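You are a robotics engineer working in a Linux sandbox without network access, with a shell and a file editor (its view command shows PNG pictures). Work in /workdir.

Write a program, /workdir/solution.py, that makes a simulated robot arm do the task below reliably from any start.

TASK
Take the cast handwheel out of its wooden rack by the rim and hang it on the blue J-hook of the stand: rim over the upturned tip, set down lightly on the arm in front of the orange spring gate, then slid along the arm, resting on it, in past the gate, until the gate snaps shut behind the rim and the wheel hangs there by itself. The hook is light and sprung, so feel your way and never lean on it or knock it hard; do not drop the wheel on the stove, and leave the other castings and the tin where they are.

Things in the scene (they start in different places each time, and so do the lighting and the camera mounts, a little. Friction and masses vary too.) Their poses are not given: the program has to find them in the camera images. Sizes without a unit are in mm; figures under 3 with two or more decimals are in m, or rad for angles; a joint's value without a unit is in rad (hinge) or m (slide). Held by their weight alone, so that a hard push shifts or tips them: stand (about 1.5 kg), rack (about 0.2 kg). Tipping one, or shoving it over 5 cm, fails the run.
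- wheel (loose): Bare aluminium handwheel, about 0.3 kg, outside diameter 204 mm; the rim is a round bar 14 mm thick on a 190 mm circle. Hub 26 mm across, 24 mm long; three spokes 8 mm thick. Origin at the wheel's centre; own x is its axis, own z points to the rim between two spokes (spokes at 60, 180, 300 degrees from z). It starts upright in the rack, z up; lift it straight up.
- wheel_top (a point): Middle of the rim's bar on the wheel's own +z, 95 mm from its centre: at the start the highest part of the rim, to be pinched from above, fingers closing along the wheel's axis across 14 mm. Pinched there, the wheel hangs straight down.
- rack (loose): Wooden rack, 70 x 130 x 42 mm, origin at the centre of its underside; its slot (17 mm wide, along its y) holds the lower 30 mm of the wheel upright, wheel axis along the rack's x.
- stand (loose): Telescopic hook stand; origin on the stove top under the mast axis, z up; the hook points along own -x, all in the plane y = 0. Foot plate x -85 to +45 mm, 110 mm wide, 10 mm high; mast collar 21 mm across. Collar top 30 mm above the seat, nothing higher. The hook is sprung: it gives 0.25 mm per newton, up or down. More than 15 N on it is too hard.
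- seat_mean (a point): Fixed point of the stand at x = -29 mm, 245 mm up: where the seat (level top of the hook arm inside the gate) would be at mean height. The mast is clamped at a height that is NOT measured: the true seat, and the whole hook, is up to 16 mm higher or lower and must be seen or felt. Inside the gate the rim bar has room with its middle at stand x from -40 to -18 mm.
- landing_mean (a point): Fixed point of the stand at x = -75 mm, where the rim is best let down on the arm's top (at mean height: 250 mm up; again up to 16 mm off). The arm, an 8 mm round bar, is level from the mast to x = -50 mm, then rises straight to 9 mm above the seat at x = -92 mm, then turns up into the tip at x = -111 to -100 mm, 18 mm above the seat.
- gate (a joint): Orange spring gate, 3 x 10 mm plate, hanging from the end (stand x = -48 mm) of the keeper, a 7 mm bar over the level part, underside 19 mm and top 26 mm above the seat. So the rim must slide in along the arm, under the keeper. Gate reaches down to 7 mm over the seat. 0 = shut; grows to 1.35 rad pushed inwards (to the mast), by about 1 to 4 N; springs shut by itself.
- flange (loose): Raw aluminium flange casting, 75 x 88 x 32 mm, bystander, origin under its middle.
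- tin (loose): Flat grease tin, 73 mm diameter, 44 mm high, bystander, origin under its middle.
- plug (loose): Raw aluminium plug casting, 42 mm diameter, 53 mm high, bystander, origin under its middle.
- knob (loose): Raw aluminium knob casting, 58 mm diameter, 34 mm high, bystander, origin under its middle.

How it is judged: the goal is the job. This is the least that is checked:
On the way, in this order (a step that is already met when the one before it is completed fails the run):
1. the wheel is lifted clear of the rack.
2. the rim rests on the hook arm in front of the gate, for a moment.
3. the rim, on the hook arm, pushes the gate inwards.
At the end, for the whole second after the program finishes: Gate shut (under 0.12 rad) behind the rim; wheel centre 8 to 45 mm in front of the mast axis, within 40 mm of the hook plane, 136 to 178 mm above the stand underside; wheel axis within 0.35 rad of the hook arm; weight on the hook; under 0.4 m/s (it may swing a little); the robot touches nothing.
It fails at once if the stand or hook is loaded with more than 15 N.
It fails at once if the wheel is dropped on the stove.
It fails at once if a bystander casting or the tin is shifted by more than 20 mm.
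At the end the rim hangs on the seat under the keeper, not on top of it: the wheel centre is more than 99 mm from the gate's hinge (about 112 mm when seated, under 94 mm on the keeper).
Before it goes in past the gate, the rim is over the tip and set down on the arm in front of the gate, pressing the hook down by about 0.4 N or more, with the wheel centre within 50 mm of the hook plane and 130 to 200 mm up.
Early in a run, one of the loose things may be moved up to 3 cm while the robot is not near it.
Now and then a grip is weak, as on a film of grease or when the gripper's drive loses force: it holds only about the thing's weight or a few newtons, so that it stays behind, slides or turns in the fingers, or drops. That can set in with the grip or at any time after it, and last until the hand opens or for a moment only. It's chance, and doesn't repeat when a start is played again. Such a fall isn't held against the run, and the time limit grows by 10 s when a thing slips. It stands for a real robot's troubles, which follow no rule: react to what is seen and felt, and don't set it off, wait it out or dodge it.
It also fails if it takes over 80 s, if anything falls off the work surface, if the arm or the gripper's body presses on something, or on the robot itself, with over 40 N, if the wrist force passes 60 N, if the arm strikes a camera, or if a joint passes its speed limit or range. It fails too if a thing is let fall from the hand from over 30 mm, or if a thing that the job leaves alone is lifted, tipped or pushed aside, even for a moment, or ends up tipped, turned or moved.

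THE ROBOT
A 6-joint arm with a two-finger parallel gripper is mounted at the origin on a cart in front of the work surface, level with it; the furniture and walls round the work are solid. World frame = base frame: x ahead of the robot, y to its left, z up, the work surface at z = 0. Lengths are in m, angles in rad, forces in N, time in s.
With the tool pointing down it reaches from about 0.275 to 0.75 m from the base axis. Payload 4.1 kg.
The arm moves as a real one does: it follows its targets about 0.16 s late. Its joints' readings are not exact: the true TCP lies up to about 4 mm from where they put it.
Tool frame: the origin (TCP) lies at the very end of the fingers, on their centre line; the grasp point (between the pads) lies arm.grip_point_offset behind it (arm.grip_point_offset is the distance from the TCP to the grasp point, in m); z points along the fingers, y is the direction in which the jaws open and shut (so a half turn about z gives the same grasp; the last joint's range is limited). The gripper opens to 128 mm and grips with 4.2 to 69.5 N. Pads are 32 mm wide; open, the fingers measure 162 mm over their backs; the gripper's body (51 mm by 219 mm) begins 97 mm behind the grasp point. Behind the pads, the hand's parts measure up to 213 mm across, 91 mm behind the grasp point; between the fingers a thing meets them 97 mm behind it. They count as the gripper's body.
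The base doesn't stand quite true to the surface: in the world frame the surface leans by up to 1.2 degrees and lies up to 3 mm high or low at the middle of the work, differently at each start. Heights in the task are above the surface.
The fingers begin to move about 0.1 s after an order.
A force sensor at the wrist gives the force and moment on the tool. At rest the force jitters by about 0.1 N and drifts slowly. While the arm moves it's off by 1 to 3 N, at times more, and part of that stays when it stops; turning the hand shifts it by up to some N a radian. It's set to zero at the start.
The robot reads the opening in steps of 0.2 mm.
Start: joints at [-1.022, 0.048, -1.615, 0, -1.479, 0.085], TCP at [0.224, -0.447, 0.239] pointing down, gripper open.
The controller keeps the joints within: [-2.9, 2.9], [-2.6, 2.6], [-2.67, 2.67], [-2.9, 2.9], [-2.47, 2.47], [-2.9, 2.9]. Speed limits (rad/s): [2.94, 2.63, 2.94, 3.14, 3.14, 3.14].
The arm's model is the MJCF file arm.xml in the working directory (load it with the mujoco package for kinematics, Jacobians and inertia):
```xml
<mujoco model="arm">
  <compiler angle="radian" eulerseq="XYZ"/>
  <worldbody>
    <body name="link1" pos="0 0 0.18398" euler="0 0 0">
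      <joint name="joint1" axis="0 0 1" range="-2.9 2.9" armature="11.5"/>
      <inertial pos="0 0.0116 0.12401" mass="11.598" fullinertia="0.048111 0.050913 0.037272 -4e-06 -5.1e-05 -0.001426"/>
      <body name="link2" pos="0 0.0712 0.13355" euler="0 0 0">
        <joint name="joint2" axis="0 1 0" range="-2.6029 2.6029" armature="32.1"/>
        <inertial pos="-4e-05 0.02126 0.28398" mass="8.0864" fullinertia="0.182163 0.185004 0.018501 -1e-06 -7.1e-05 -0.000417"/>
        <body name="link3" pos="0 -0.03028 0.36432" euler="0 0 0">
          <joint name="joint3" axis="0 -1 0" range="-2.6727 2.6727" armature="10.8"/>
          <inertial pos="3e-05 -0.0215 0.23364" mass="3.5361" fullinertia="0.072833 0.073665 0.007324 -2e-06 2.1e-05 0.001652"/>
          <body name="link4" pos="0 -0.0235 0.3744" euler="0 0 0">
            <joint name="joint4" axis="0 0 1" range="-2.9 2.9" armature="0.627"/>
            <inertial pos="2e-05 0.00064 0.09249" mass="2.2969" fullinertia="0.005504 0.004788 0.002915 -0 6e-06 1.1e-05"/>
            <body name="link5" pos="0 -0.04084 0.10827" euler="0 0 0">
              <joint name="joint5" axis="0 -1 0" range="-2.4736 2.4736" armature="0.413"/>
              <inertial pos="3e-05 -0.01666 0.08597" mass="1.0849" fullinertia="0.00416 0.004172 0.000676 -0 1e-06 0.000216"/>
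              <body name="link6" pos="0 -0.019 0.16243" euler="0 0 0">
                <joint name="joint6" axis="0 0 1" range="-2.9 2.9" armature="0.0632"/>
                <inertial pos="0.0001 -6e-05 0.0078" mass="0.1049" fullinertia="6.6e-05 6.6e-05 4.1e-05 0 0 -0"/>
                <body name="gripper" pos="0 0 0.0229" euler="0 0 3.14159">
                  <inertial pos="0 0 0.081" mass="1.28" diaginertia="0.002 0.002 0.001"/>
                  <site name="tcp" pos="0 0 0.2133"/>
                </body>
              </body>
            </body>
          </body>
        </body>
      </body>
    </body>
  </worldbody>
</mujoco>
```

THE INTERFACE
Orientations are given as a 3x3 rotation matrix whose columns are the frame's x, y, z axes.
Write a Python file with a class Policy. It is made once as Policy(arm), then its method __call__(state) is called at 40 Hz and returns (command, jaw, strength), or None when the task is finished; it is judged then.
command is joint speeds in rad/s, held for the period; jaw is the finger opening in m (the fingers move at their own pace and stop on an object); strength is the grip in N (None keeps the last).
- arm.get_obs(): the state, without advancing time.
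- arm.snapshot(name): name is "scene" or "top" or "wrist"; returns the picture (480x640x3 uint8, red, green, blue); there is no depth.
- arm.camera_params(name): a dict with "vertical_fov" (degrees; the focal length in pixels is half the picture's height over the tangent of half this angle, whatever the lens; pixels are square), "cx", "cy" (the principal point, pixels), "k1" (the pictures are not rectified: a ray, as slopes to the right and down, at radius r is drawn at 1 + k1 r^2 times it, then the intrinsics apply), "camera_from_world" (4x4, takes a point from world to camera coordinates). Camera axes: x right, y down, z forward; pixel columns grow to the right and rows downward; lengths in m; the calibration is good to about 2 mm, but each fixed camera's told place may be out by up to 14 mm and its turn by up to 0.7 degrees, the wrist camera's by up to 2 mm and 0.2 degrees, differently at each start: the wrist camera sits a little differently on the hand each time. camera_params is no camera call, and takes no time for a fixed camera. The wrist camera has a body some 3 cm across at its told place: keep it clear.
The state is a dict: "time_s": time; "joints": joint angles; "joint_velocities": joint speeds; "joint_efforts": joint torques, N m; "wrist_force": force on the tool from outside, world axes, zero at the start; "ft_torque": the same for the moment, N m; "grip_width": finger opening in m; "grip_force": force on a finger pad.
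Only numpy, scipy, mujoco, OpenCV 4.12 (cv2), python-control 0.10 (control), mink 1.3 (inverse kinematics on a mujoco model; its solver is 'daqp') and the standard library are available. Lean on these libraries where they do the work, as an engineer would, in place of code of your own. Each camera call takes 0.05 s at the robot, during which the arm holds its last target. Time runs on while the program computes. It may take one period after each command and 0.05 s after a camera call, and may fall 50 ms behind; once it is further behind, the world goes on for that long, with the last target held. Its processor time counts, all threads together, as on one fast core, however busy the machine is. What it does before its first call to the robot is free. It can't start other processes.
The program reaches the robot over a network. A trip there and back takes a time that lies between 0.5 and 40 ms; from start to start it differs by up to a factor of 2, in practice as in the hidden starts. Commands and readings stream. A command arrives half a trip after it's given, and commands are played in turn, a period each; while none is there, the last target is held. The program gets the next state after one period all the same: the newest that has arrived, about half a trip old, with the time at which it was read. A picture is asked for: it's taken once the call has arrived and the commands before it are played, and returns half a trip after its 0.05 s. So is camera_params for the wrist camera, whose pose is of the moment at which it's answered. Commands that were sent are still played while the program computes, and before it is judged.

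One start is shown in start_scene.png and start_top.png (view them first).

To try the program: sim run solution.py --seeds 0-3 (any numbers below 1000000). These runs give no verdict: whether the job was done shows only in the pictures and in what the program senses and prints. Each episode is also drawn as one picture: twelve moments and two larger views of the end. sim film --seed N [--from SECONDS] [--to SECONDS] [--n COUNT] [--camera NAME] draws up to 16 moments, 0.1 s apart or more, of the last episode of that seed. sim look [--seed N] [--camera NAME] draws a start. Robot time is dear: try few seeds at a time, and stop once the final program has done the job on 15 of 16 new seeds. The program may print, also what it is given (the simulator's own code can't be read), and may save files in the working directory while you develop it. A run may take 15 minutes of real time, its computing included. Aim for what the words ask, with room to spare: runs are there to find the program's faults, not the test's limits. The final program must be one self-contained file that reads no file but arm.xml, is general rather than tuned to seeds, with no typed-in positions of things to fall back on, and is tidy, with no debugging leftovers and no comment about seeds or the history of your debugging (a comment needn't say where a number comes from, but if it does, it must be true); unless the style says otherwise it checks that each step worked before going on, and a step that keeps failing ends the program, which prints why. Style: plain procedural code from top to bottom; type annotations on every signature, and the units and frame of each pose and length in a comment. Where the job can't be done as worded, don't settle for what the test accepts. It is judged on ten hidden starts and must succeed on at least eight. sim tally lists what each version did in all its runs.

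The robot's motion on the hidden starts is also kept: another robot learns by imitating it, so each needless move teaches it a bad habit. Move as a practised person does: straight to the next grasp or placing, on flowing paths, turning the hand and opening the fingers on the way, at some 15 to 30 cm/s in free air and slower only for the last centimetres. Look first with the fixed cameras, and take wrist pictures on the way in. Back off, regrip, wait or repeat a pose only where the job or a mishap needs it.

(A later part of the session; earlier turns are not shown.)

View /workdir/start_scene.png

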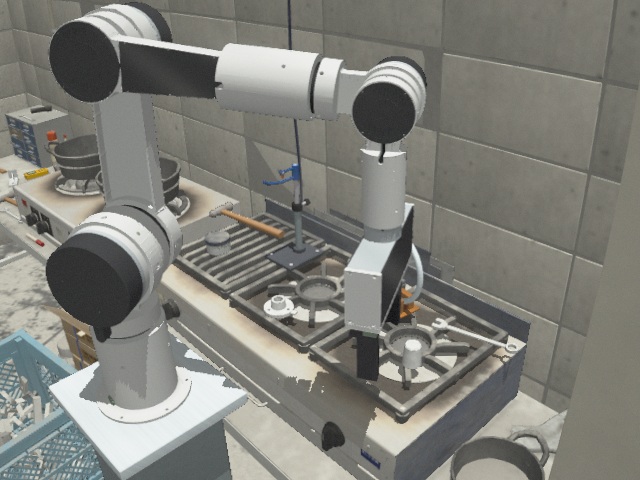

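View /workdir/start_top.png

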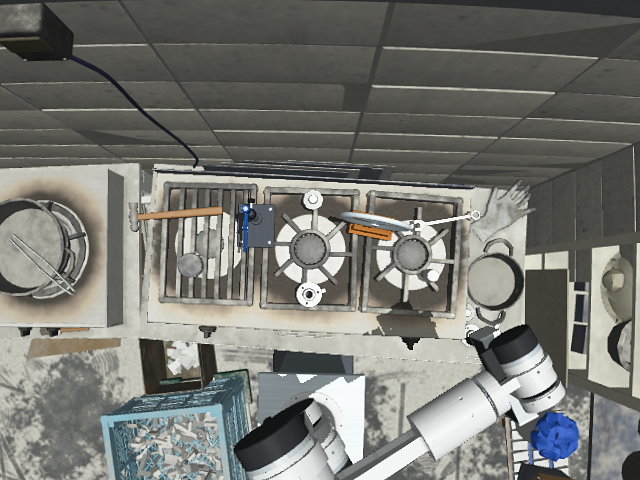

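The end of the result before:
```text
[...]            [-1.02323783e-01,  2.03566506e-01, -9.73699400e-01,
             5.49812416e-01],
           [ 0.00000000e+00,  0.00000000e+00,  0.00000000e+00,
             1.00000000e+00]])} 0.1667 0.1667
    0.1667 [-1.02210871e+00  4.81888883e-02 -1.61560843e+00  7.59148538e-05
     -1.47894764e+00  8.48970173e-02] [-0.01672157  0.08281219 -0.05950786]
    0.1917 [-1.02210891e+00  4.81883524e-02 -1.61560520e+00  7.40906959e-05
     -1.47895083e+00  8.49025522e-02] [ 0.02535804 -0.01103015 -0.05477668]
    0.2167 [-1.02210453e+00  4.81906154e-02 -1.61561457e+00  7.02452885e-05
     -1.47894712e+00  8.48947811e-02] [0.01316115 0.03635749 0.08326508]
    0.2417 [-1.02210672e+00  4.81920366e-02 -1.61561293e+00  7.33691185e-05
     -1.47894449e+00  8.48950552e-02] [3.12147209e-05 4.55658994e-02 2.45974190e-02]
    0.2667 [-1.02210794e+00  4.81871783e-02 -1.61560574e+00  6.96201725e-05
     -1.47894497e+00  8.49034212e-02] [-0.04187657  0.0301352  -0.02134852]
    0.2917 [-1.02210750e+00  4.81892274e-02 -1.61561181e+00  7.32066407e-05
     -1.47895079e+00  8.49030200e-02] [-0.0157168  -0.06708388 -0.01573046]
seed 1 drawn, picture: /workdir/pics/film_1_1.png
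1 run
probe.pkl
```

```bash
cd /workdir; cat > dev/a.py <<'E'
import numpy as np,pickle,mujoco,cv2
np.set_printoptions(precision=4,suppress=True)
d=pickle.load(open('data/probe.pkl','rb'))
m=mujoco.MjModel.from_xml_path('arm.xml');D=mujoco.MjData(m)
D.qpos[:]=d['obs']['joints'];mujoco.mj_kinematics(m,D)
T=np.eye(4);T[:3,:3]=D.site_xmat[0].reshape(3,3);T[:3,3]=D.site_xpos[0]
print(T)
print(np.linalg.inv(T)@np.linalg.inv(d['wrist'][1]['camera_from_world']))
for c in('top','scene'):print(np.linalg.inv(d[c][1]['camera_from_world']))
rows=[]
for i in range(1,7):
    im=cv2.imread(f'pics/look_{i}.png')[150:350,100:500];h=cv2.cvtColor(im,cv2.COLOR_BGR2HSV)
    o=(h[...,0]>3)&(h[...,0]<24)&(h[...,1]>150)&(h[...,2]>70); b=(h[...,0]>98)&(h[...,0]<120)&(h[...,1]>140)&(h[...,2]>60)
    v=im//3;v[o]=(0,255,255);v[b]=(255,255,0);rows.append(v)
cv2.imwrite('m.png',cv2.resize(np.vstack([np.hstack(rows[i:i+2]) for i in (0,2,4)]),None,fx=2,fy=2,interpolation=0))
E
python dev/a.py
```

View /workdir/m.png

View /workdir/pics/look_8.png

```text
[[ 0.4473 -0.8944 -0.0005  0.2234]
 [-0.8944 -0.4473  0.001  -0.4467]
 [-0.0012  0.     -1.      0.238 ]
 [ 0.      0.      0.      1.    ]]
[[-0.0001 -0.974  -0.2267  0.0698]
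 [ 1.     -0.0002  0.0004  0.005 ]
 [-0.0005 -0.2267  0.974  -0.1935]
 [ 0.      0.      0.      1.    ]]
[[-0.019  -0.9997  0.0121  0.494 ]
 [-0.9998  0.019  -0.0008  0.0036]
 [ 0.0006 -0.0121 -0.9999  1.7203]
 [ 0.      0.      0.      1.    ]]
[[ 0.7222 -0.3384  0.6033 -0.3369]
 [-0.6915 -0.3328  0.6411 -0.9532]
 [-0.0161 -0.8802 -0.4744  0.8748]
 [ 0.      0.      0.      1.    ]]
```

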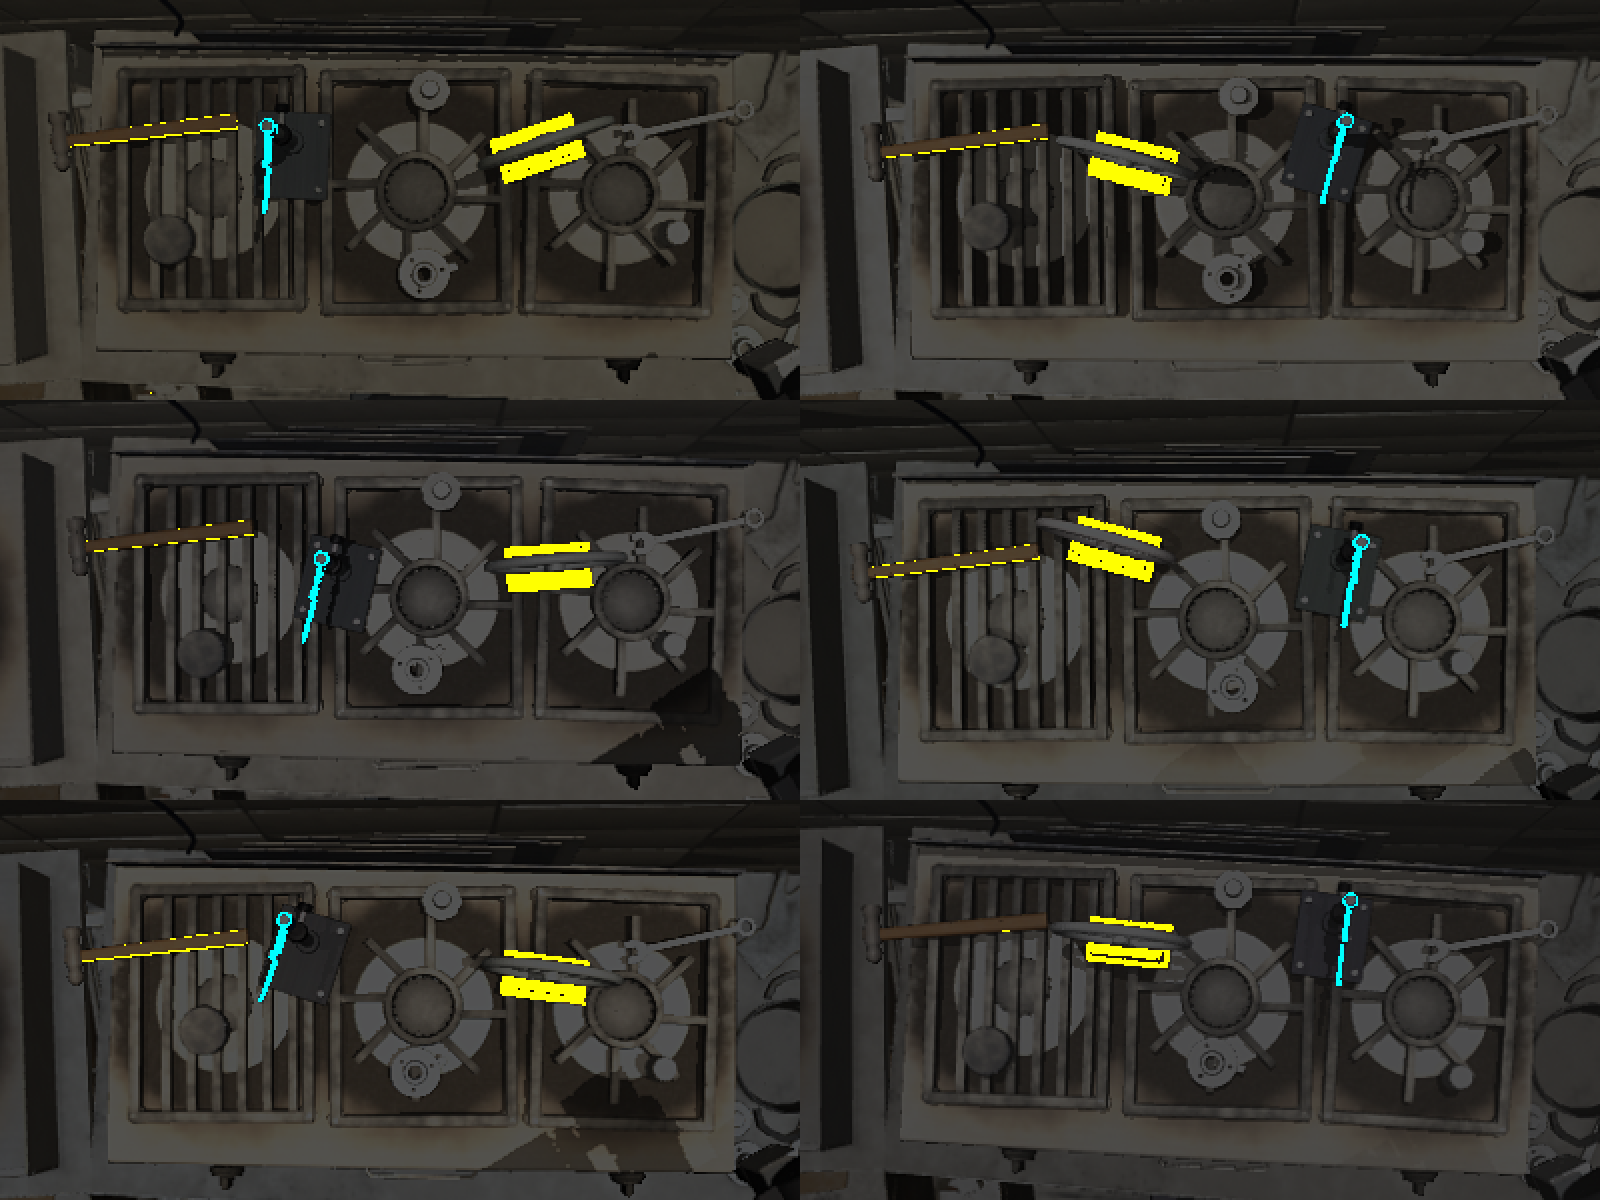

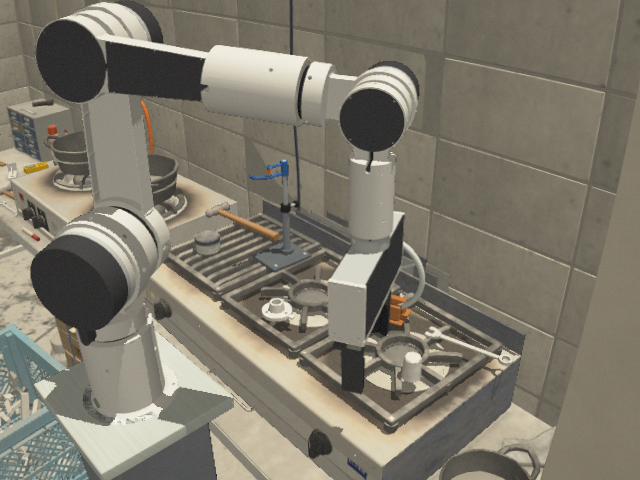

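```bash
cd /workdir; cat > dev/explore.py <<'E'
import numpy as np, pickle, mujoco, cv2, glob
from scipy.spatial.transform import Rotation as Ro
M=mujoco.MjModel.from_xml_path('arm.xml');D=mujoco.MjData(M);DT=.025
def fk(q):
    D.qpos[:]=q;mujoco.mj_kinematics(M,D);T=np.eye(4);T[:3,:3]=D.site_xmat[0].reshape(3,3);T[:3,3]=D.site_xpos[0];return T
def ik(p,q):
    R=Ro.from_euler('ZX',p[3:5]).as_matrix()@np.array([[0,-1,0],[-1,0,0],[0,0,-1.]]);J=np.zeros((6,6))
    for _ in range(3):
        T=fk(q);mujoco.mj_comPos(M,D);mujoco.mj_jacSite(M,D,J[:3],J[3:],0)
        q=q+np.linalg.solve(J,np.r_[p[:3]-T[:3,3],Ro.from_matrix(R@T[:3,:3].T).as_rotvec()])
    return q
def back(c,uv,z):
    f=240/np.tan(np.radians(c['vertical_fov'])/2);d=(uv-[c['cx'],c['cy']])/f;s=d.copy()
    for _ in range(5):s=d/(1+c['k1']*(s**2).sum(1,keepdims=True))
    W=np.linalg.inv(c['camera_from_world']);r=np.c_[s,np.ones(len(s))]@W[:3,:3].T
    return (W[:3,3]+r*((z-W[2,3])/r[:,2:]))[:,:2]
def blob(c,m,z,size,k):
    n,l=cv2.connectedComponents(cv2.dilate(m,np.ones((k,k),'u1')));best=None
    for i in range(1,n):
        v,u=np.nonzero((l==i)&(m>0))
        if len(u)<40:continue
        P=back(c,np.c_[u,v],z);(x,y),(a,b),t=cv2.minAreaRect((P*1000).astype('f4'));t=np.radians(t)
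        if a<b:a,b,t=b,a,t+np.pi/2
        e=abs(a-size[0])+abs(b-size[1])
        if x>250 and (best is None or e<best[0]):best=(e,x/1e3,y/1e3,t,a,b)
    return best
class Policy:
    def __init__(s,arm):
        s.arm=arm;s.g=s.run();s.log=[];s.pics=[]
    def pic(s,n='wrist',par=True):
        a=s.arm;o0=a.get_obs();im=a.snapshot(n);o1=a.get_obs();p=a.camera_params(n) if par else None
        s.pics.append(dict(name=n,im=im,p=p,o0=o0,o1=o1,o2=a.get_obs()));return im,p
    def go(s,g,T,at=(),wait=16):
        p0=s.p.copy();n=int(T/DT)
        for i in range(1,n+wait+1):
            u=min(i/n,1);s.p=p0+(np.array(g)-p0)*u**3*(10-15*u+6*u*u);q=ik(s.p,s.q);v=(q-s.q)/DT;s.q=q
            yield v,0.05,None
            if i in at:s.pic()
    def run(s):
        s.q=s.st['joints'].copy();T=fk(s.q);s.p=np.r_[T[:3,3],np.arctan2(-T[1,1],-T[0,1]),0]
        s.pic();s.pic('scene');im,c=s.pic('top');h=cv2.cvtColor(im,cv2.COLOR_RGB2HSV)
        o=cv2.morphologyEx(cv2.inRange(h,(4,150,70),(24,255,255)),cv2.MORPH_OPEN,np.ones((2,2),'u1'));b=cv2.inRange(h,(98,140,60),(120,255,255))
        r=blob(c,o,.025,(130,70),11);k=blob(c,b,.255,(121,21),3);print(r,k)
        w=lambda a:(a+np.pi/2)%np.pi-np.pi/2
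        ry=w(r[3]+np.pi/2);ky=w(k[3])
        yield from s.go([s.p[0]+.05,s.p[1]+.05,.34,s.p[3],0],.8,wait=0)
        yield from s.go([r[1],r[2],.34,ry,0],2.5,(70,85));s.pic()
        yield from s.go([r[1],r[2],.25,ry,0],.8,(16,));s.pic()
        yield from s.go([r[1]-.05,r[2],.33,ry,0],.8,wait=0)
        ax=np.array([np.cos(ky),np.sin(ky)]);ay=np.array([-ax[1],ax[0]]);K=np.array(k[1:3])
        yield from s.go([*(K-.15*ax+.034*ay),.33,ky,0],2,(60,));s.pic()
        yield from s.go([*(K-.15*ax+.034*ay),.29,ky,0],.6);s.pic()
        yield from s.go([*(K-.15*ax+.034*ay),.33,ky,0],.6,wait=0)
        yield from s.go([*(K-.06*ax+.034*ay),.32,ky,0],.8);s.pic()
        yield from s.go([*(K-.06*ax-.05*ay),.31,ky,.8],1.6);s.pic()
        pickle.dump((s.pics,s.log,r,k),open(f"data/ex{len(glob.glob('data/ex*'))}.pkl",'wb'))
    def __call__(s,st):
        s.st=st;c=next(s.g,None)
        if c: s.log.append((st,s.q.copy()))
        return c
E
sim run dev/explore.py --seeds 1; sim run dev/explore.py --seeds 4; ls data
python -c "
import pickle,cv2,numpy as np
for n in (0,1):
    P=pickle.load(open(f'data/ex{n}.pkl','rb'))[0]
    I=[p['im'][...,::-1] for p in P[4:]]
    cv2.imwrite(f'm{n}.png',np.vstack([np.hstack(I[i:i+3]) for i in (0,3,6)]))"
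```

View /workdir/m0.png

View /workdir/m1.png

```text
seed 1: ran (14.97 s)
  peaks (forces smoothed over 0.04 s; joint_speed as a share of its limit): {'wrist_N': 1.8, 'joint_speed': 0.34}
  printed:
    (2.0873489379882812, 0.5691651000976562, -0.14931826782226562, np.float64(1.8742289119152546), 128.9599609375, 68.95269012451172) (3.2042293548583984, 0.5464960327148437, 0.21573770141601561, np.float64(0.029203375631211462), 119.87113189697266, 23.075361251831055)
seed 1 drawn, picture: /workdir/pics/film_2_1.png
1 run
seed 4: ran (14.95 s)
  peaks (forces smoothed over 0.04 s; joint_speed as a share of its limit): {'wrist_N': 2.36, 'joint_speed': 0.5}
  printed:
    (3.7817459106445312, 0.6192036743164062, 0.1645579376220703, np.float64(1.2670052801918137), 127.73095703125, 68.48729705810547) (0.9964427947998047, 0.5529781494140625, -0.15391917419433593, np.float64(2.836768699957923), 120.60555267333984, 20.39800453186035)
seed 4 drawn, picture: /workdir/pics/film_3_4.png
1 run
ex0.pkl
ex1.pkl
probe.pkl
```

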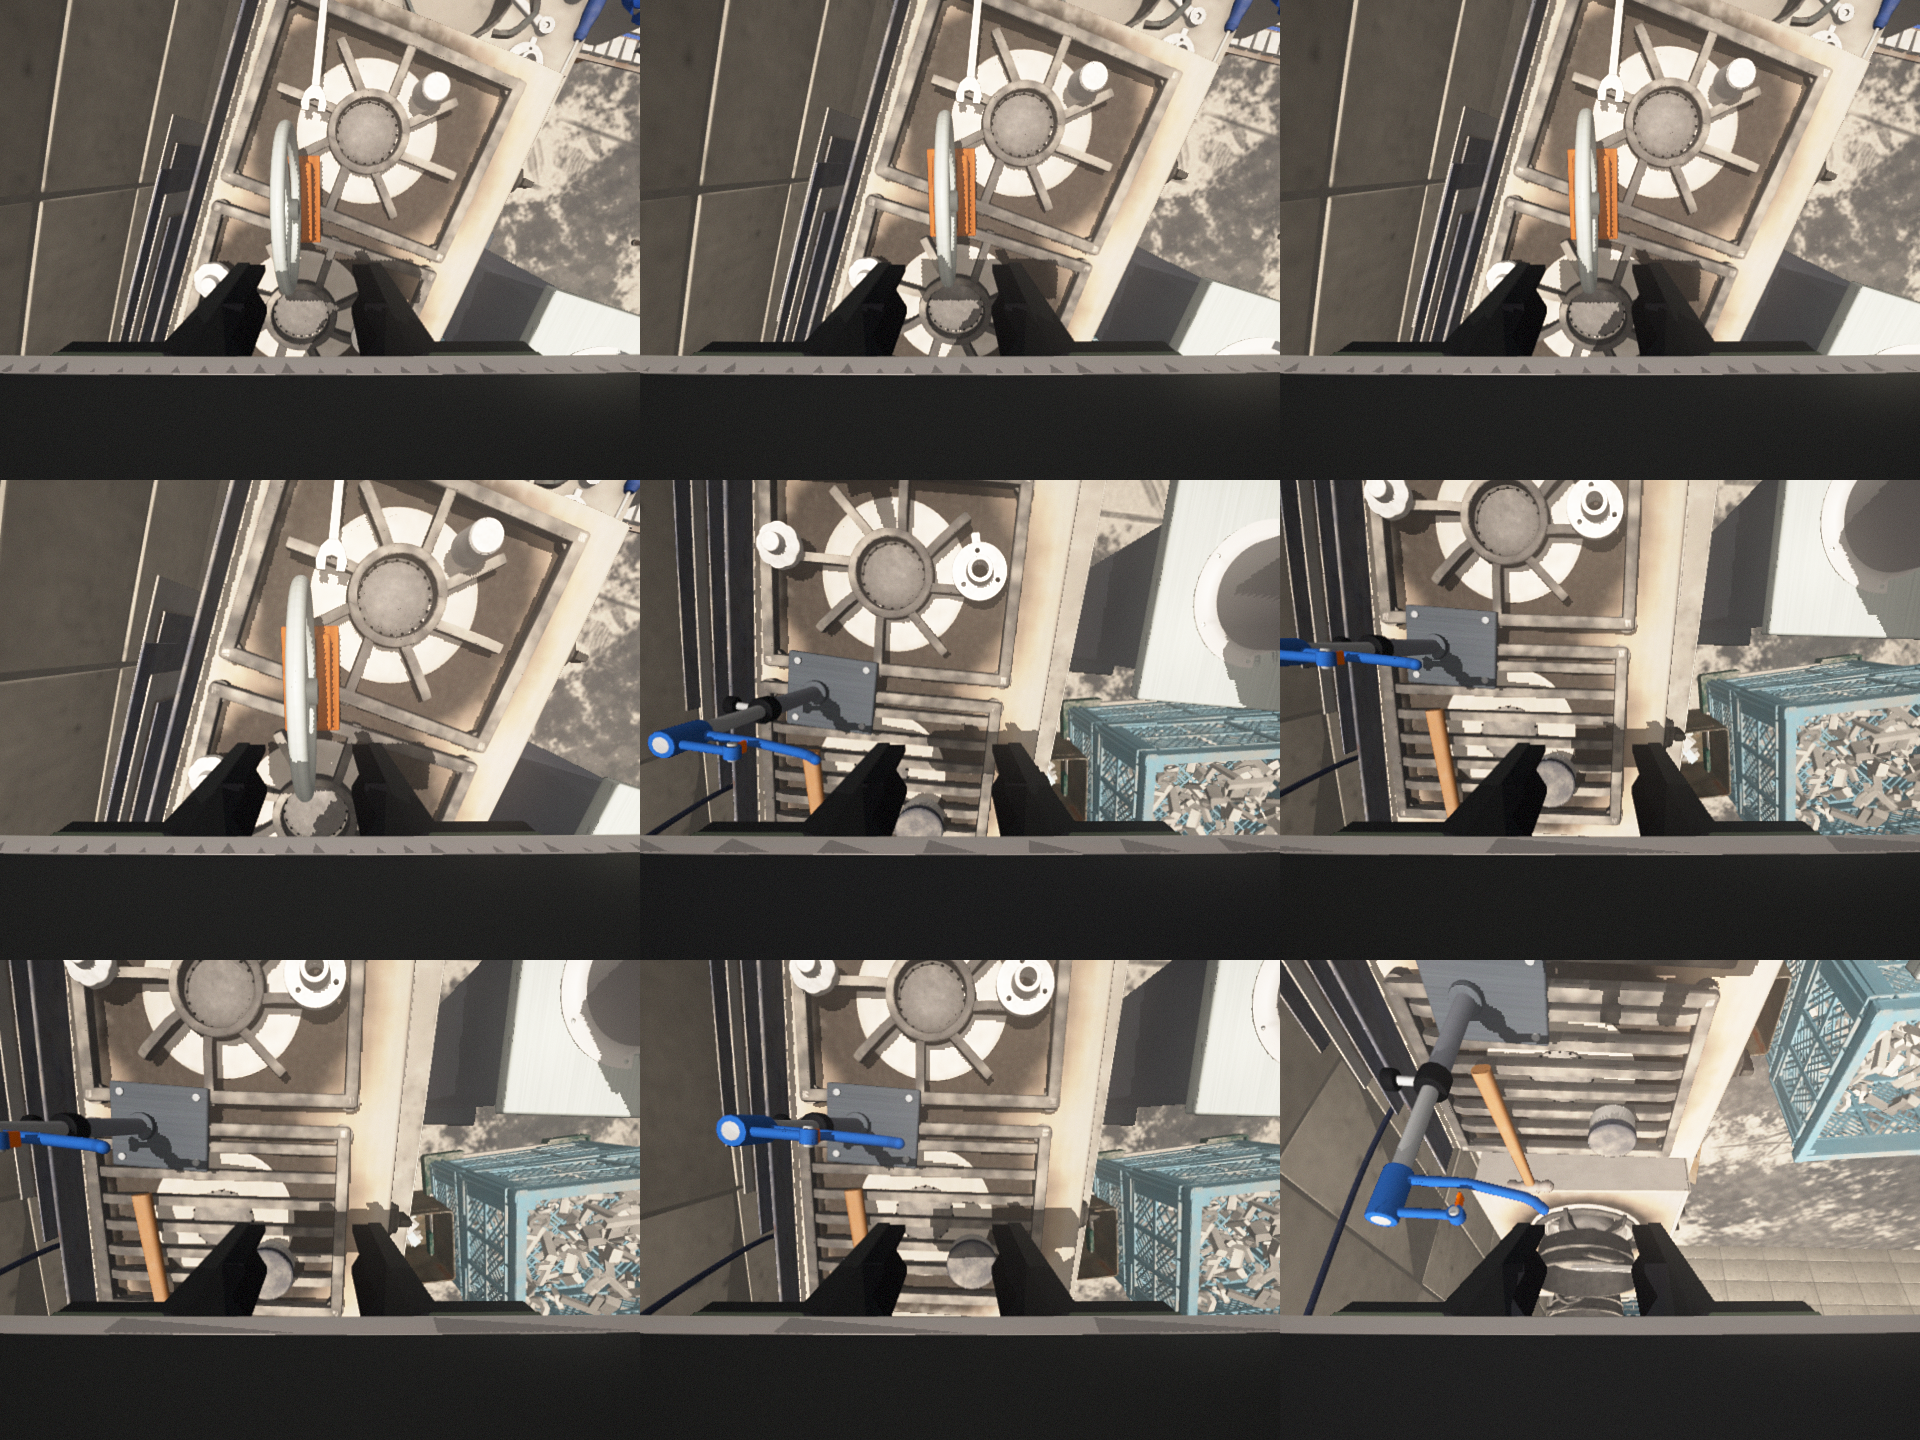

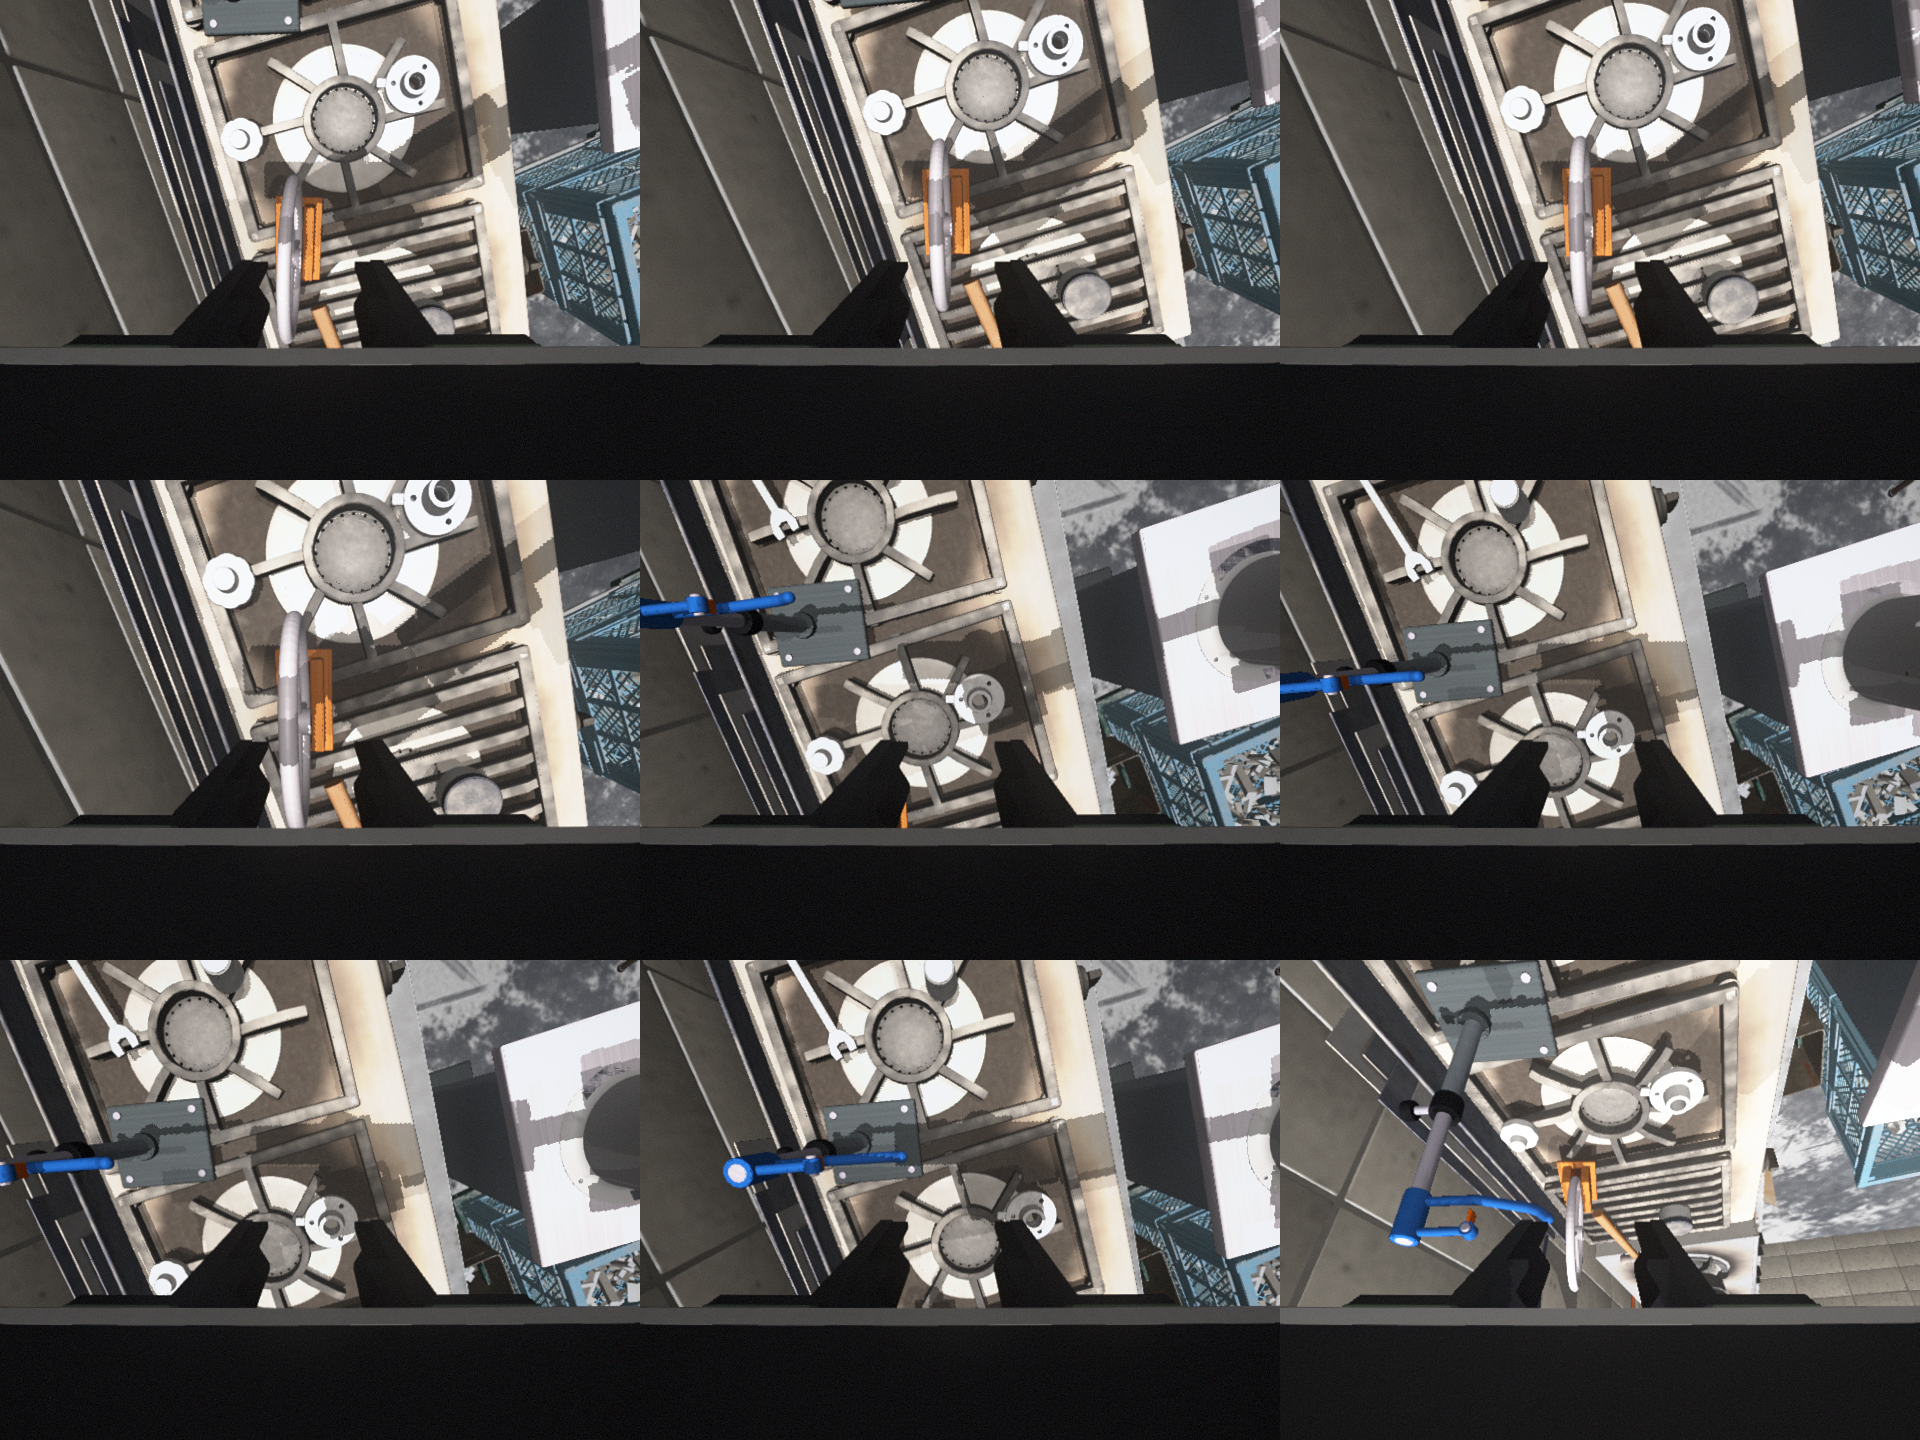

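```bash
cd /workdir; cat > dev/b.py <<'E'
import sys;sys.path.insert(0,'dev')
from explore import *
np.set_printoptions(precision=4,suppress=True,linewidth=170)
rows=[]
for n in (0,1):
    P,L,r,k=pickle.load(open(f'data/ex{n}.pkl','rb'))
    for p in P:
        if p['name']!='wrist':continue
        X=np.linalg.inv(fk(p['o1']['joints']))@np.linalg.inv(p['p']['camera_from_world'])
        print(p['o0']['time_s'],p['o1']['time_s'],p['o2']['time_s'],X[:3,3],Ro.from_matrix(X[:3,:3]).as_rotvec(),fk(p['o1']['joints'])[:3,3]-fk(p['o0']['joints'])[:3,3])
    rows.append(np.hstack([cv2.resize(P[-1]['im'][180:310,60:300,::-1],None,fx=4,fy=4,interpolation=cv2.INTER_CUBIC),cv2.resize(P[-2]['im'][120:250,50:290,::-1],None,fx=4,fy=4,interpolation=cv2.INTER_CUBIC)]))
cv2.imwrite('m.png',np.vstack(rows))
for st,q in L[::8]: print(st['time_s'],fk(q)[:3,3],(fk(st['joints'])-fk(q))[:3,3]*1e3,st['wrist_force'].round(2),st['ft_torque'].round(3),st['grip_width'])
try:
    import matplotlib;print('mpl')
except Exception as e:print(e)
E
python dev/b.py
```

View /workdir/m.png

```text
0.0 0.0583 0.0583 [ 0.0698  0.005  -0.1935] [-0.1799 -0.1792  1.5635] [-0.  0. -0.]
2.7167 2.775 2.7833 [ 0.0698  0.005  -0.1935] [-0.1799 -0.1792  1.5635] [ 0.0107  0.009  -0.0001]
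3.1583 3.2167 3.225 [ 0.0694  0.0041 -0.1934] [-0.18   -0.1792  1.5638] [ 0.0058  0.0045 -0.0004]
4.0 4.0583 4.0667 [ 0.0697  0.005  -0.1935] [-0.1799 -0.1792  1.5635] [ 0.      0.0001 -0.0001]
4.4667 4.5333 4.5333 [ 0.0698  0.005  -0.1935] [-0.1799 -0.1792  1.5635] [-0.0007  0.0001 -0.0115]
5.3333 5.3917 5.3917 [ 0.0698  0.005  -0.1935] [-0.1799 -0.1792  1.5635] [-0.0001  0.     -0.0002]
7.6917 7.75 7.7583 [ 0.0697  0.005  -0.1935] [-0.1799 -0.1792  1.5635] [-0.0053  0.0158 -0.0001]
8.6583 8.7167 8.725 [ 0.0697  0.005  -0.1935] [-0.1799 -0.1792  1.5635] [0.     0.0001 0.    ]
9.7 9.7583 9.7667 [ 0.0697  0.005  -0.1935] [-0.1799 -0.1792  1.5635] [0. 0. 0.]
11.5417 11.6083 11.6083 [ 0.0697  0.005  -0.1935] [-0.1799 -0.1792  1.5635] [ 0.0001  0.0001 -0.0002]
13.6083 13.6667 13.675 [ 0.0697  0.005  -0.1935] [-0.1799 -0.1792  1.5635] [ 0.     -0.0001 -0.0001]
0.0 0.0583 0.0583 [ 0.0698  0.005  -0.1935] [-0.1799 -0.1792  1.5635] [-0.  0.  0.]
2.7167 2.7833 2.7833 [ 0.0697  0.005  -0.1935] [-0.1799 -0.1792  1.5635] [ 0.0142  0.0231 -0.0003]
3.1583 3.225 3.225 [ 0.0698  0.005  -0.1935] [-0.1799 -0.1792  1.5635] [ 0.0076  0.0118 -0.0008]
4.0 4.0583 4.0583 [ 0.0698  0.005  -0.1935] [-0.1799 -0.1792  1.5635] [0.0001 0.0001 0.    ]
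4.4583 4.5167 4.5167 [ 0.0697  0.005  -0.1935] [-0.1799 -0.1792  1.5635] [-0.0005 -0.0002 -0.0099]
5.3167 5.375 5.375 [ 0.0698  0.005  -0.1935] [-0.1799 -0.1792  1.5635] [-0.0001 -0.     -0.0001]
7.675 7.7333 7.7333 [ 0.0698  0.005  -0.1935] [-0.1799 -0.1792  1.5635] [-0.006  -0.0097 -0.    ]
8.6333 8.6917 8.7 [ 0.0698  0.005  -0.1935] [-0.1799 -0.1792  1.5635] [-0.0001 -0.0001 -0.0001]
9.675 9.7333 9.7417 [ 0.0698  0.005  -0.1935] [-0.1799 -0.1792  1.5635] [ 0. -0.  0.]
11.5167 11.575 11.5833 [ 0.0698  0.005  -0.1935] [-0.1799 -0.1792  1.5635] [ 0.0002 -0.     -0.0002]
13.5833 13.6417 13.65 [ 0.0698  0.005  -0.1935] [-0.1799 -0.1792  1.5635] [-0.     -0.0002 -0.0001]
0.0 [ 0.2234 -0.4467  0.238 ] [-0.0146 -0.0146 -0.0297] [0. 0. 0.] [ 0.001 -0.002  0.01 ] 0.128384
0.3667 [ 0.2304 -0.4398  0.2522] [ -6.7319  -6.6683 -13.5248] [-0.34 -0.42 -0.7 ] [-0.04   0.016 -0.002] 0.117056
0.5667 [ 0.2513 -0.4188  0.2949] [-19.5528 -17.4252 -38.9448] [-1.1  -0.36 -1.94] [-0.04   0.026 -0.005] 0.07575599999999999
0.7667 [ 0.2697 -0.4004  0.3325] [-15.6249 -16.7761 -31.6103] [-0.23  0.88  0.51] [ 0.02  -0.016 -0.003] 0.05074
0.9667 [ 0.2734 -0.3967  0.34  ] [-1.271  -5.2004 -3.6481] [0.86 0.62 0.85] [ 0.073 -0.056 -0.004] 0.050032
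1.1667 [ 0.2756 -0.3932  0.34  ] [-2.0563 -3.9977  0.0129] [-0.13  0.03  0.02] [-0.004  0.008 -0.003] 0.050032
1.3667 [ 0.2864 -0.3757  0.34  ] [-10.2589 -16.2612  -1.3445] [ 0.46 -0.39 -0.49] [-0.039  0.023 -0.001] 0.050032
1.5667 [ 0.3092 -0.3386  0.34  ] [-20.4561 -33.6854  -0.3696] [-0.28 -1.01 -0.08] [-0.067  0.035  0.007] 0.050032
1.7667 [ 0.3443 -0.2817  0.34  ] [-31.4725 -51.6355  -0.1293] [ 0.45 -1.45 -0.25] [-0.052  0.032 -0.002] 0.050032
1.9667 [ 0.3892 -0.2088  0.34  ] [-40.3045 -66.1927   0.3808] [ 0.28 -0.26  0.23] [-0.041  0.033  0.007] 0.050032
2.1667 [ 0.4398 -0.1266  0.34  ] [-45.8125 -74.6676   0.9849] [-0.7  -0.46  0.28] [-0.026  0.005  0.003] 0.050032
2.3667 [ 0.4911 -0.0434  0.34  ] [-47.275  -75.7536   1.6094] [ 0.59 -0.53 -0.61] [ 0.005  0.013 -0.015] 0.050032
2.5667 [0.5379 0.0326 0.34  ] [-42.9729 -69.2639   1.5062] [-0.22  0.66 -0.8 ] [ 0.037 -0.036  0.001] 0.050032
2.8333 [0.5757 0.094  0.34  ] [-22.0345 -35.9237   0.1376] [2.36 3.07 0.27] [ 0.237 -0.154  0.001] 0.050032
3.0333 [0.6017 0.1362 0.34  ] [-24.646  -37.6751  -0.2197] [-0.6   0.32 -0.94] [-0.008  0.024 -0.   ] 0.050032
3.3 [0.6153 0.1583 0.34  ] [ -7.1035 -11.8384  -1.0367] [1.59 1.43 0.36] [ 0.112 -0.104  0.003] 0.050032
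3.5 [0.6191 0.1644 0.34  ] [-4.219  -5.7924 -0.0836] [ 0.13  0.83 -0.08] [ 0.029 -0.014 -0.01 ] 0.050032
3.7 [0.6192 0.1646 0.34  ] [ 0.1366 -0.5315  1.3708] [0.22 0.71 0.05] [ 0.031 -0.026 -0.009] 0.050032
3.9 [0.6192 0.1646 0.34  ] [-0.1126 -0.4871  0.8397] [-0.02  0.64 -0.06] [ 0.016 -0.011 -0.021] 0.050032
4.1583 [0.6192 0.1646 0.3373] [ 0.1255 -0.0603  3.4943] [-0.1   0.38  0.08] [ 0.02   0.    -0.004] 0.050032
4.3583 [0.6192 0.1646 0.3105] [ 1.7726  0.4883 25.0697] [0.24 0.68 0.73] [ 0.021 -0.025 -0.006] 0.050032
4.6167 [0.6192 0.1646 0.2703] [-1.3542 -0.5291 27.305 ] [-0.43  0.48 -0.73] [-0.01   0.057 -0.004] 0.050032
4.8167 [0.6192 0.1646 0.2506] [-0.224  -0.1435 17.4295] [0.61 0.28 0.67] [ 0.027 -0.025  0.   ] 0.050032
5.0167 [0.6192 0.1646 0.25  ] [-1.4335 -0.553   0.4157] [ 0.05  0.5  -0.96] [0.013 0.01  0.005] 0.050032
5.2167 [0.6192 0.1646 0.25  ] [1.14   0.3134 1.5331] [ 0.37  0.49 -0.08] [ 0.014 -0.013 -0.003] 0.050032
5.475 [0.6177 0.1646 0.2524] [ 2.3182  0.2132 -1.3093] [ 0.37  0.42 -0.13] [ 0.009 -0.006 -0.008] 0.050032
5.675 [0.6028 0.1646 0.2763] [ 13.6646  -0.0548 -22.104 ] [ 0.93  0.22 -0.47] [ 0.015 -0.057 -0.01 ] 0.050032
5.875 [0.5805 0.1646 0.312 ] [ 19.4583  -0.0732 -31.4498] [-0.14 -0.14 -0.91] [ 0.013 -0.018 -0.012] 0.050032
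6.075 [0.5696 0.1646 0.3294] [ 10.1842   0.4794 -11.3793] [-0.36  0.55  0.9 ] [ 0.002  0.048 -0.001] 0.050032
6.275 [0.5689 0.164  0.33  ] [2.2291 1.0641 1.229 ] [-0.16  0.37  0.56] [0.008 0.003 0.003] 0.050032
6.475 [0.5643 0.1566 0.33  ] [ 4.8723  7.4468 -1.369 ] [ 0.24  0.51 -0.53] [ 0.048 -0.039 -0.001] 0.050032
6.675 [0.5517 0.1363 0.33  ] [11.4325 18.4043 -1.6496] [ 0.73  0.78 -0.18] [ 0.056 -0.048 -0.015] 0.050032
6.875 [0.5312 0.1031 0.33  ] [18.4233 29.4392  0.354 ] [ 0.57  1.14 -0.39] [ 0.041 -0.023 -0.018] 0.050032
7.075 [0.5051 0.0609 0.33  ] [23.2672 37.4606  0.5539] [-0.23  0.42  0.01] [ 0.037 -0.03  -0.004] 0.050032
7.275 [0.4774 0.0161 0.33  ] [24.4939 39.7879  0.8889] [0.35 0.7  0.46] [ 0.022 -0.021 -0.007] 0.050032
7.475 [ 0.4523 -0.0244  0.33  ] [21.9523 35.9096  1.2424] [-0.14  0.89  0.68] [-0.011  0.008  0.002] 0.050032
7.675 [ 0.4336 -0.0546  0.33  ] [16.6876 26.7627  1.3542] [0.57 0.89 0.57] [-0.03   0.009  0.   ] 0.050032
7.9333 [ 0.4232 -0.0714  0.33  ] [ 9.2853 14.0511  1.3513] [0.23 1.39 0.02] [ 0.026 -0.014 -0.006] 0.050032
8.1333 [ 0.4202 -0.0763  0.33  ] [ 3.4708  4.7772 -0.0634] [-0.06 -0.07 -0.51] [-0.024 -0.003 -0.013] 0.050032
8.3333 [ 0.4201 -0.0765  0.33  ] [0.8871 0.5161 0.6952] [-0.03  0.85  0.12] [0.008 0.009 0.002] 0.050032
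8.5333 [ 0.4201 -0.0765  0.33  ] [0.7325 0.3507 0.6043] [ 0.1   0.62 -0.07] [ 0.022 -0.001  0.002] 0.050032
8.8 [ 0.4201 -0.0765  0.3271] [0.4665 0.0387 3.2333] [0.35 0.48 0.04] [ 0.017 -0.005  0.004] 0.050032
9.0 [ 0.4201 -0.0765  0.3052] [ 1.311  -0.1477 20.3633] [0.56 0.42 0.59] [ 0.008 -0.02  -0.001] 0.050032
9.2 [ 0.4201 -0.0765  0.2902] [-0.4742 -0.0227 12.3267] [-0.26  0.83  0.19] [ 0.016 -0.007 -0.01 ] 0.050032
9.4 [ 0.4201 -0.0765  0.29  ] [-1.1634  0.0283  0.2387] [-0.17  0.65 -0.44] [0.02  0.004 0.001] 0.050032
9.6 [ 0.4201 -0.0765  0.29  ] [ 0.8762 -0.1363  1.2346] [0.16 0.3  0.13] [ 0.016 -0.019 -0.009] 0.050032
9.8667 [ 0.4201 -0.0765  0.2946] [ 0.8372 -0.1362 -3.5695] [0.22 0.13 0.09] [-0.     0.001 -0.01 ] 0.050032
10.0667 [ 0.4201 -0.0765  0.3179] [ -0.9427   0.0084 -20.7274] [-0.39  0.09 -1.2 ] [0.014 0.005 0.005] 0.050032
10.2667 [ 0.4201 -0.0765  0.33  ] [ 1.7218 -0.2084 -8.0246] [0.19 0.71 0.33] [ 0.008 -0.013 -0.006] 0.050032
10.4667 [ 0.4264 -0.0784  0.3293] [-4.5889  1.7516  1.4632] [-0.21  0.33  0.15] [ 0.02   0.018 -0.003] 0.050032
10.6667 [ 0.458  -0.0884  0.3256] [-29.3244   9.0463   3.7862] [-1.42  0.44  0.24] [ 0.042  0.104 -0.006] 0.050032
10.8667 [ 0.494  -0.0997  0.3214] [-31.98    10.0977   4.9969] [-0.5   0.52  0.22] [0.021 0.005 0.004] 0.050032
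11.0667 [ 0.5059 -0.1035  0.32  ] [-10.2669   3.1428  -0.665 ] [0.89 0.94 0.45] [-0.022 -0.101 -0.001] 0.050032
11.2667 [ 0.5059 -0.1035  0.32  ] [-0.6123  0.072  -1.9243] [ 0.32  0.55 -0.11] [ 0.012 -0.033 -0.003] 0.050032
11.4667 [ 0.5059 -0.1035  0.32  ] [-0.6457  0.075   2.2731] [0.02 0.42 0.29] [ 0.016  0.011 -0.004] 0.050032
11.7333 [ 0.5057 -0.1044  0.3199] [0.4232 0.865  1.0397] [ 0.42  0.59 -0.16] [ 0.008 -0.028 -0.005] 0.050032
11.9333 [ 0.5037 -0.1105  0.3191] [2.472  6.5991 0.7197] [0.15 0.86 0.28] [ 0.043 -0.027  0.003] 0.050032
12.1333 [ 0.4996 -0.1235  0.3175] [ 4.4341 12.7363  1.8835] [0.25 1.13 0.02] [-0.037  0.024 -0.001] 0.050032
12.3333 [ 0.4941 -0.1412  0.3153] [ 5.2005 16.8118  3.2426] [0.13 1.07 0.78] [-0.209  0.069  0.002] 0.050032
12.5333 [ 0.4883 -0.1595  0.313 ] [ 4.9285 16.3088  4.0006] [ 0.13 -0.66 -0.08] [-0.449  0.148  0.008] 0.050032
12.7333 [ 0.4838 -0.1739  0.3112] [ 3.851  11.51    2.3697] [-0.25  0.55 -0.34] [-0.677  0.212 -0.003] 0.050032
12.9333 [ 0.4813 -0.1818  0.3102] [ 2.1703  4.5625 -0.0873] [-0.43 -0.61 -0.05] [-0.82   0.267  0.002] 0.050032
13.1333 [ 0.4807 -0.1836  0.31  ] [ 0.5478 -0.4914 -1.2774] [-0.04 -0.23 -0.7 ] [-0.892  0.276  0.014] 0.050032
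13.3333 [ 0.4807 -0.1836  0.31  ] [0.4936 0.1839 0.747 ] [-0.28  0.75  0.1 ] [-0.847  0.27   0.013] 0.050032
13.5333 [ 0.4807 -0.1836  0.31  ] [0.5396 0.584  1.4679] [-0.02  0.46 -0.27] [-0.867  0.265  0.013] 0.050032
mpl
```

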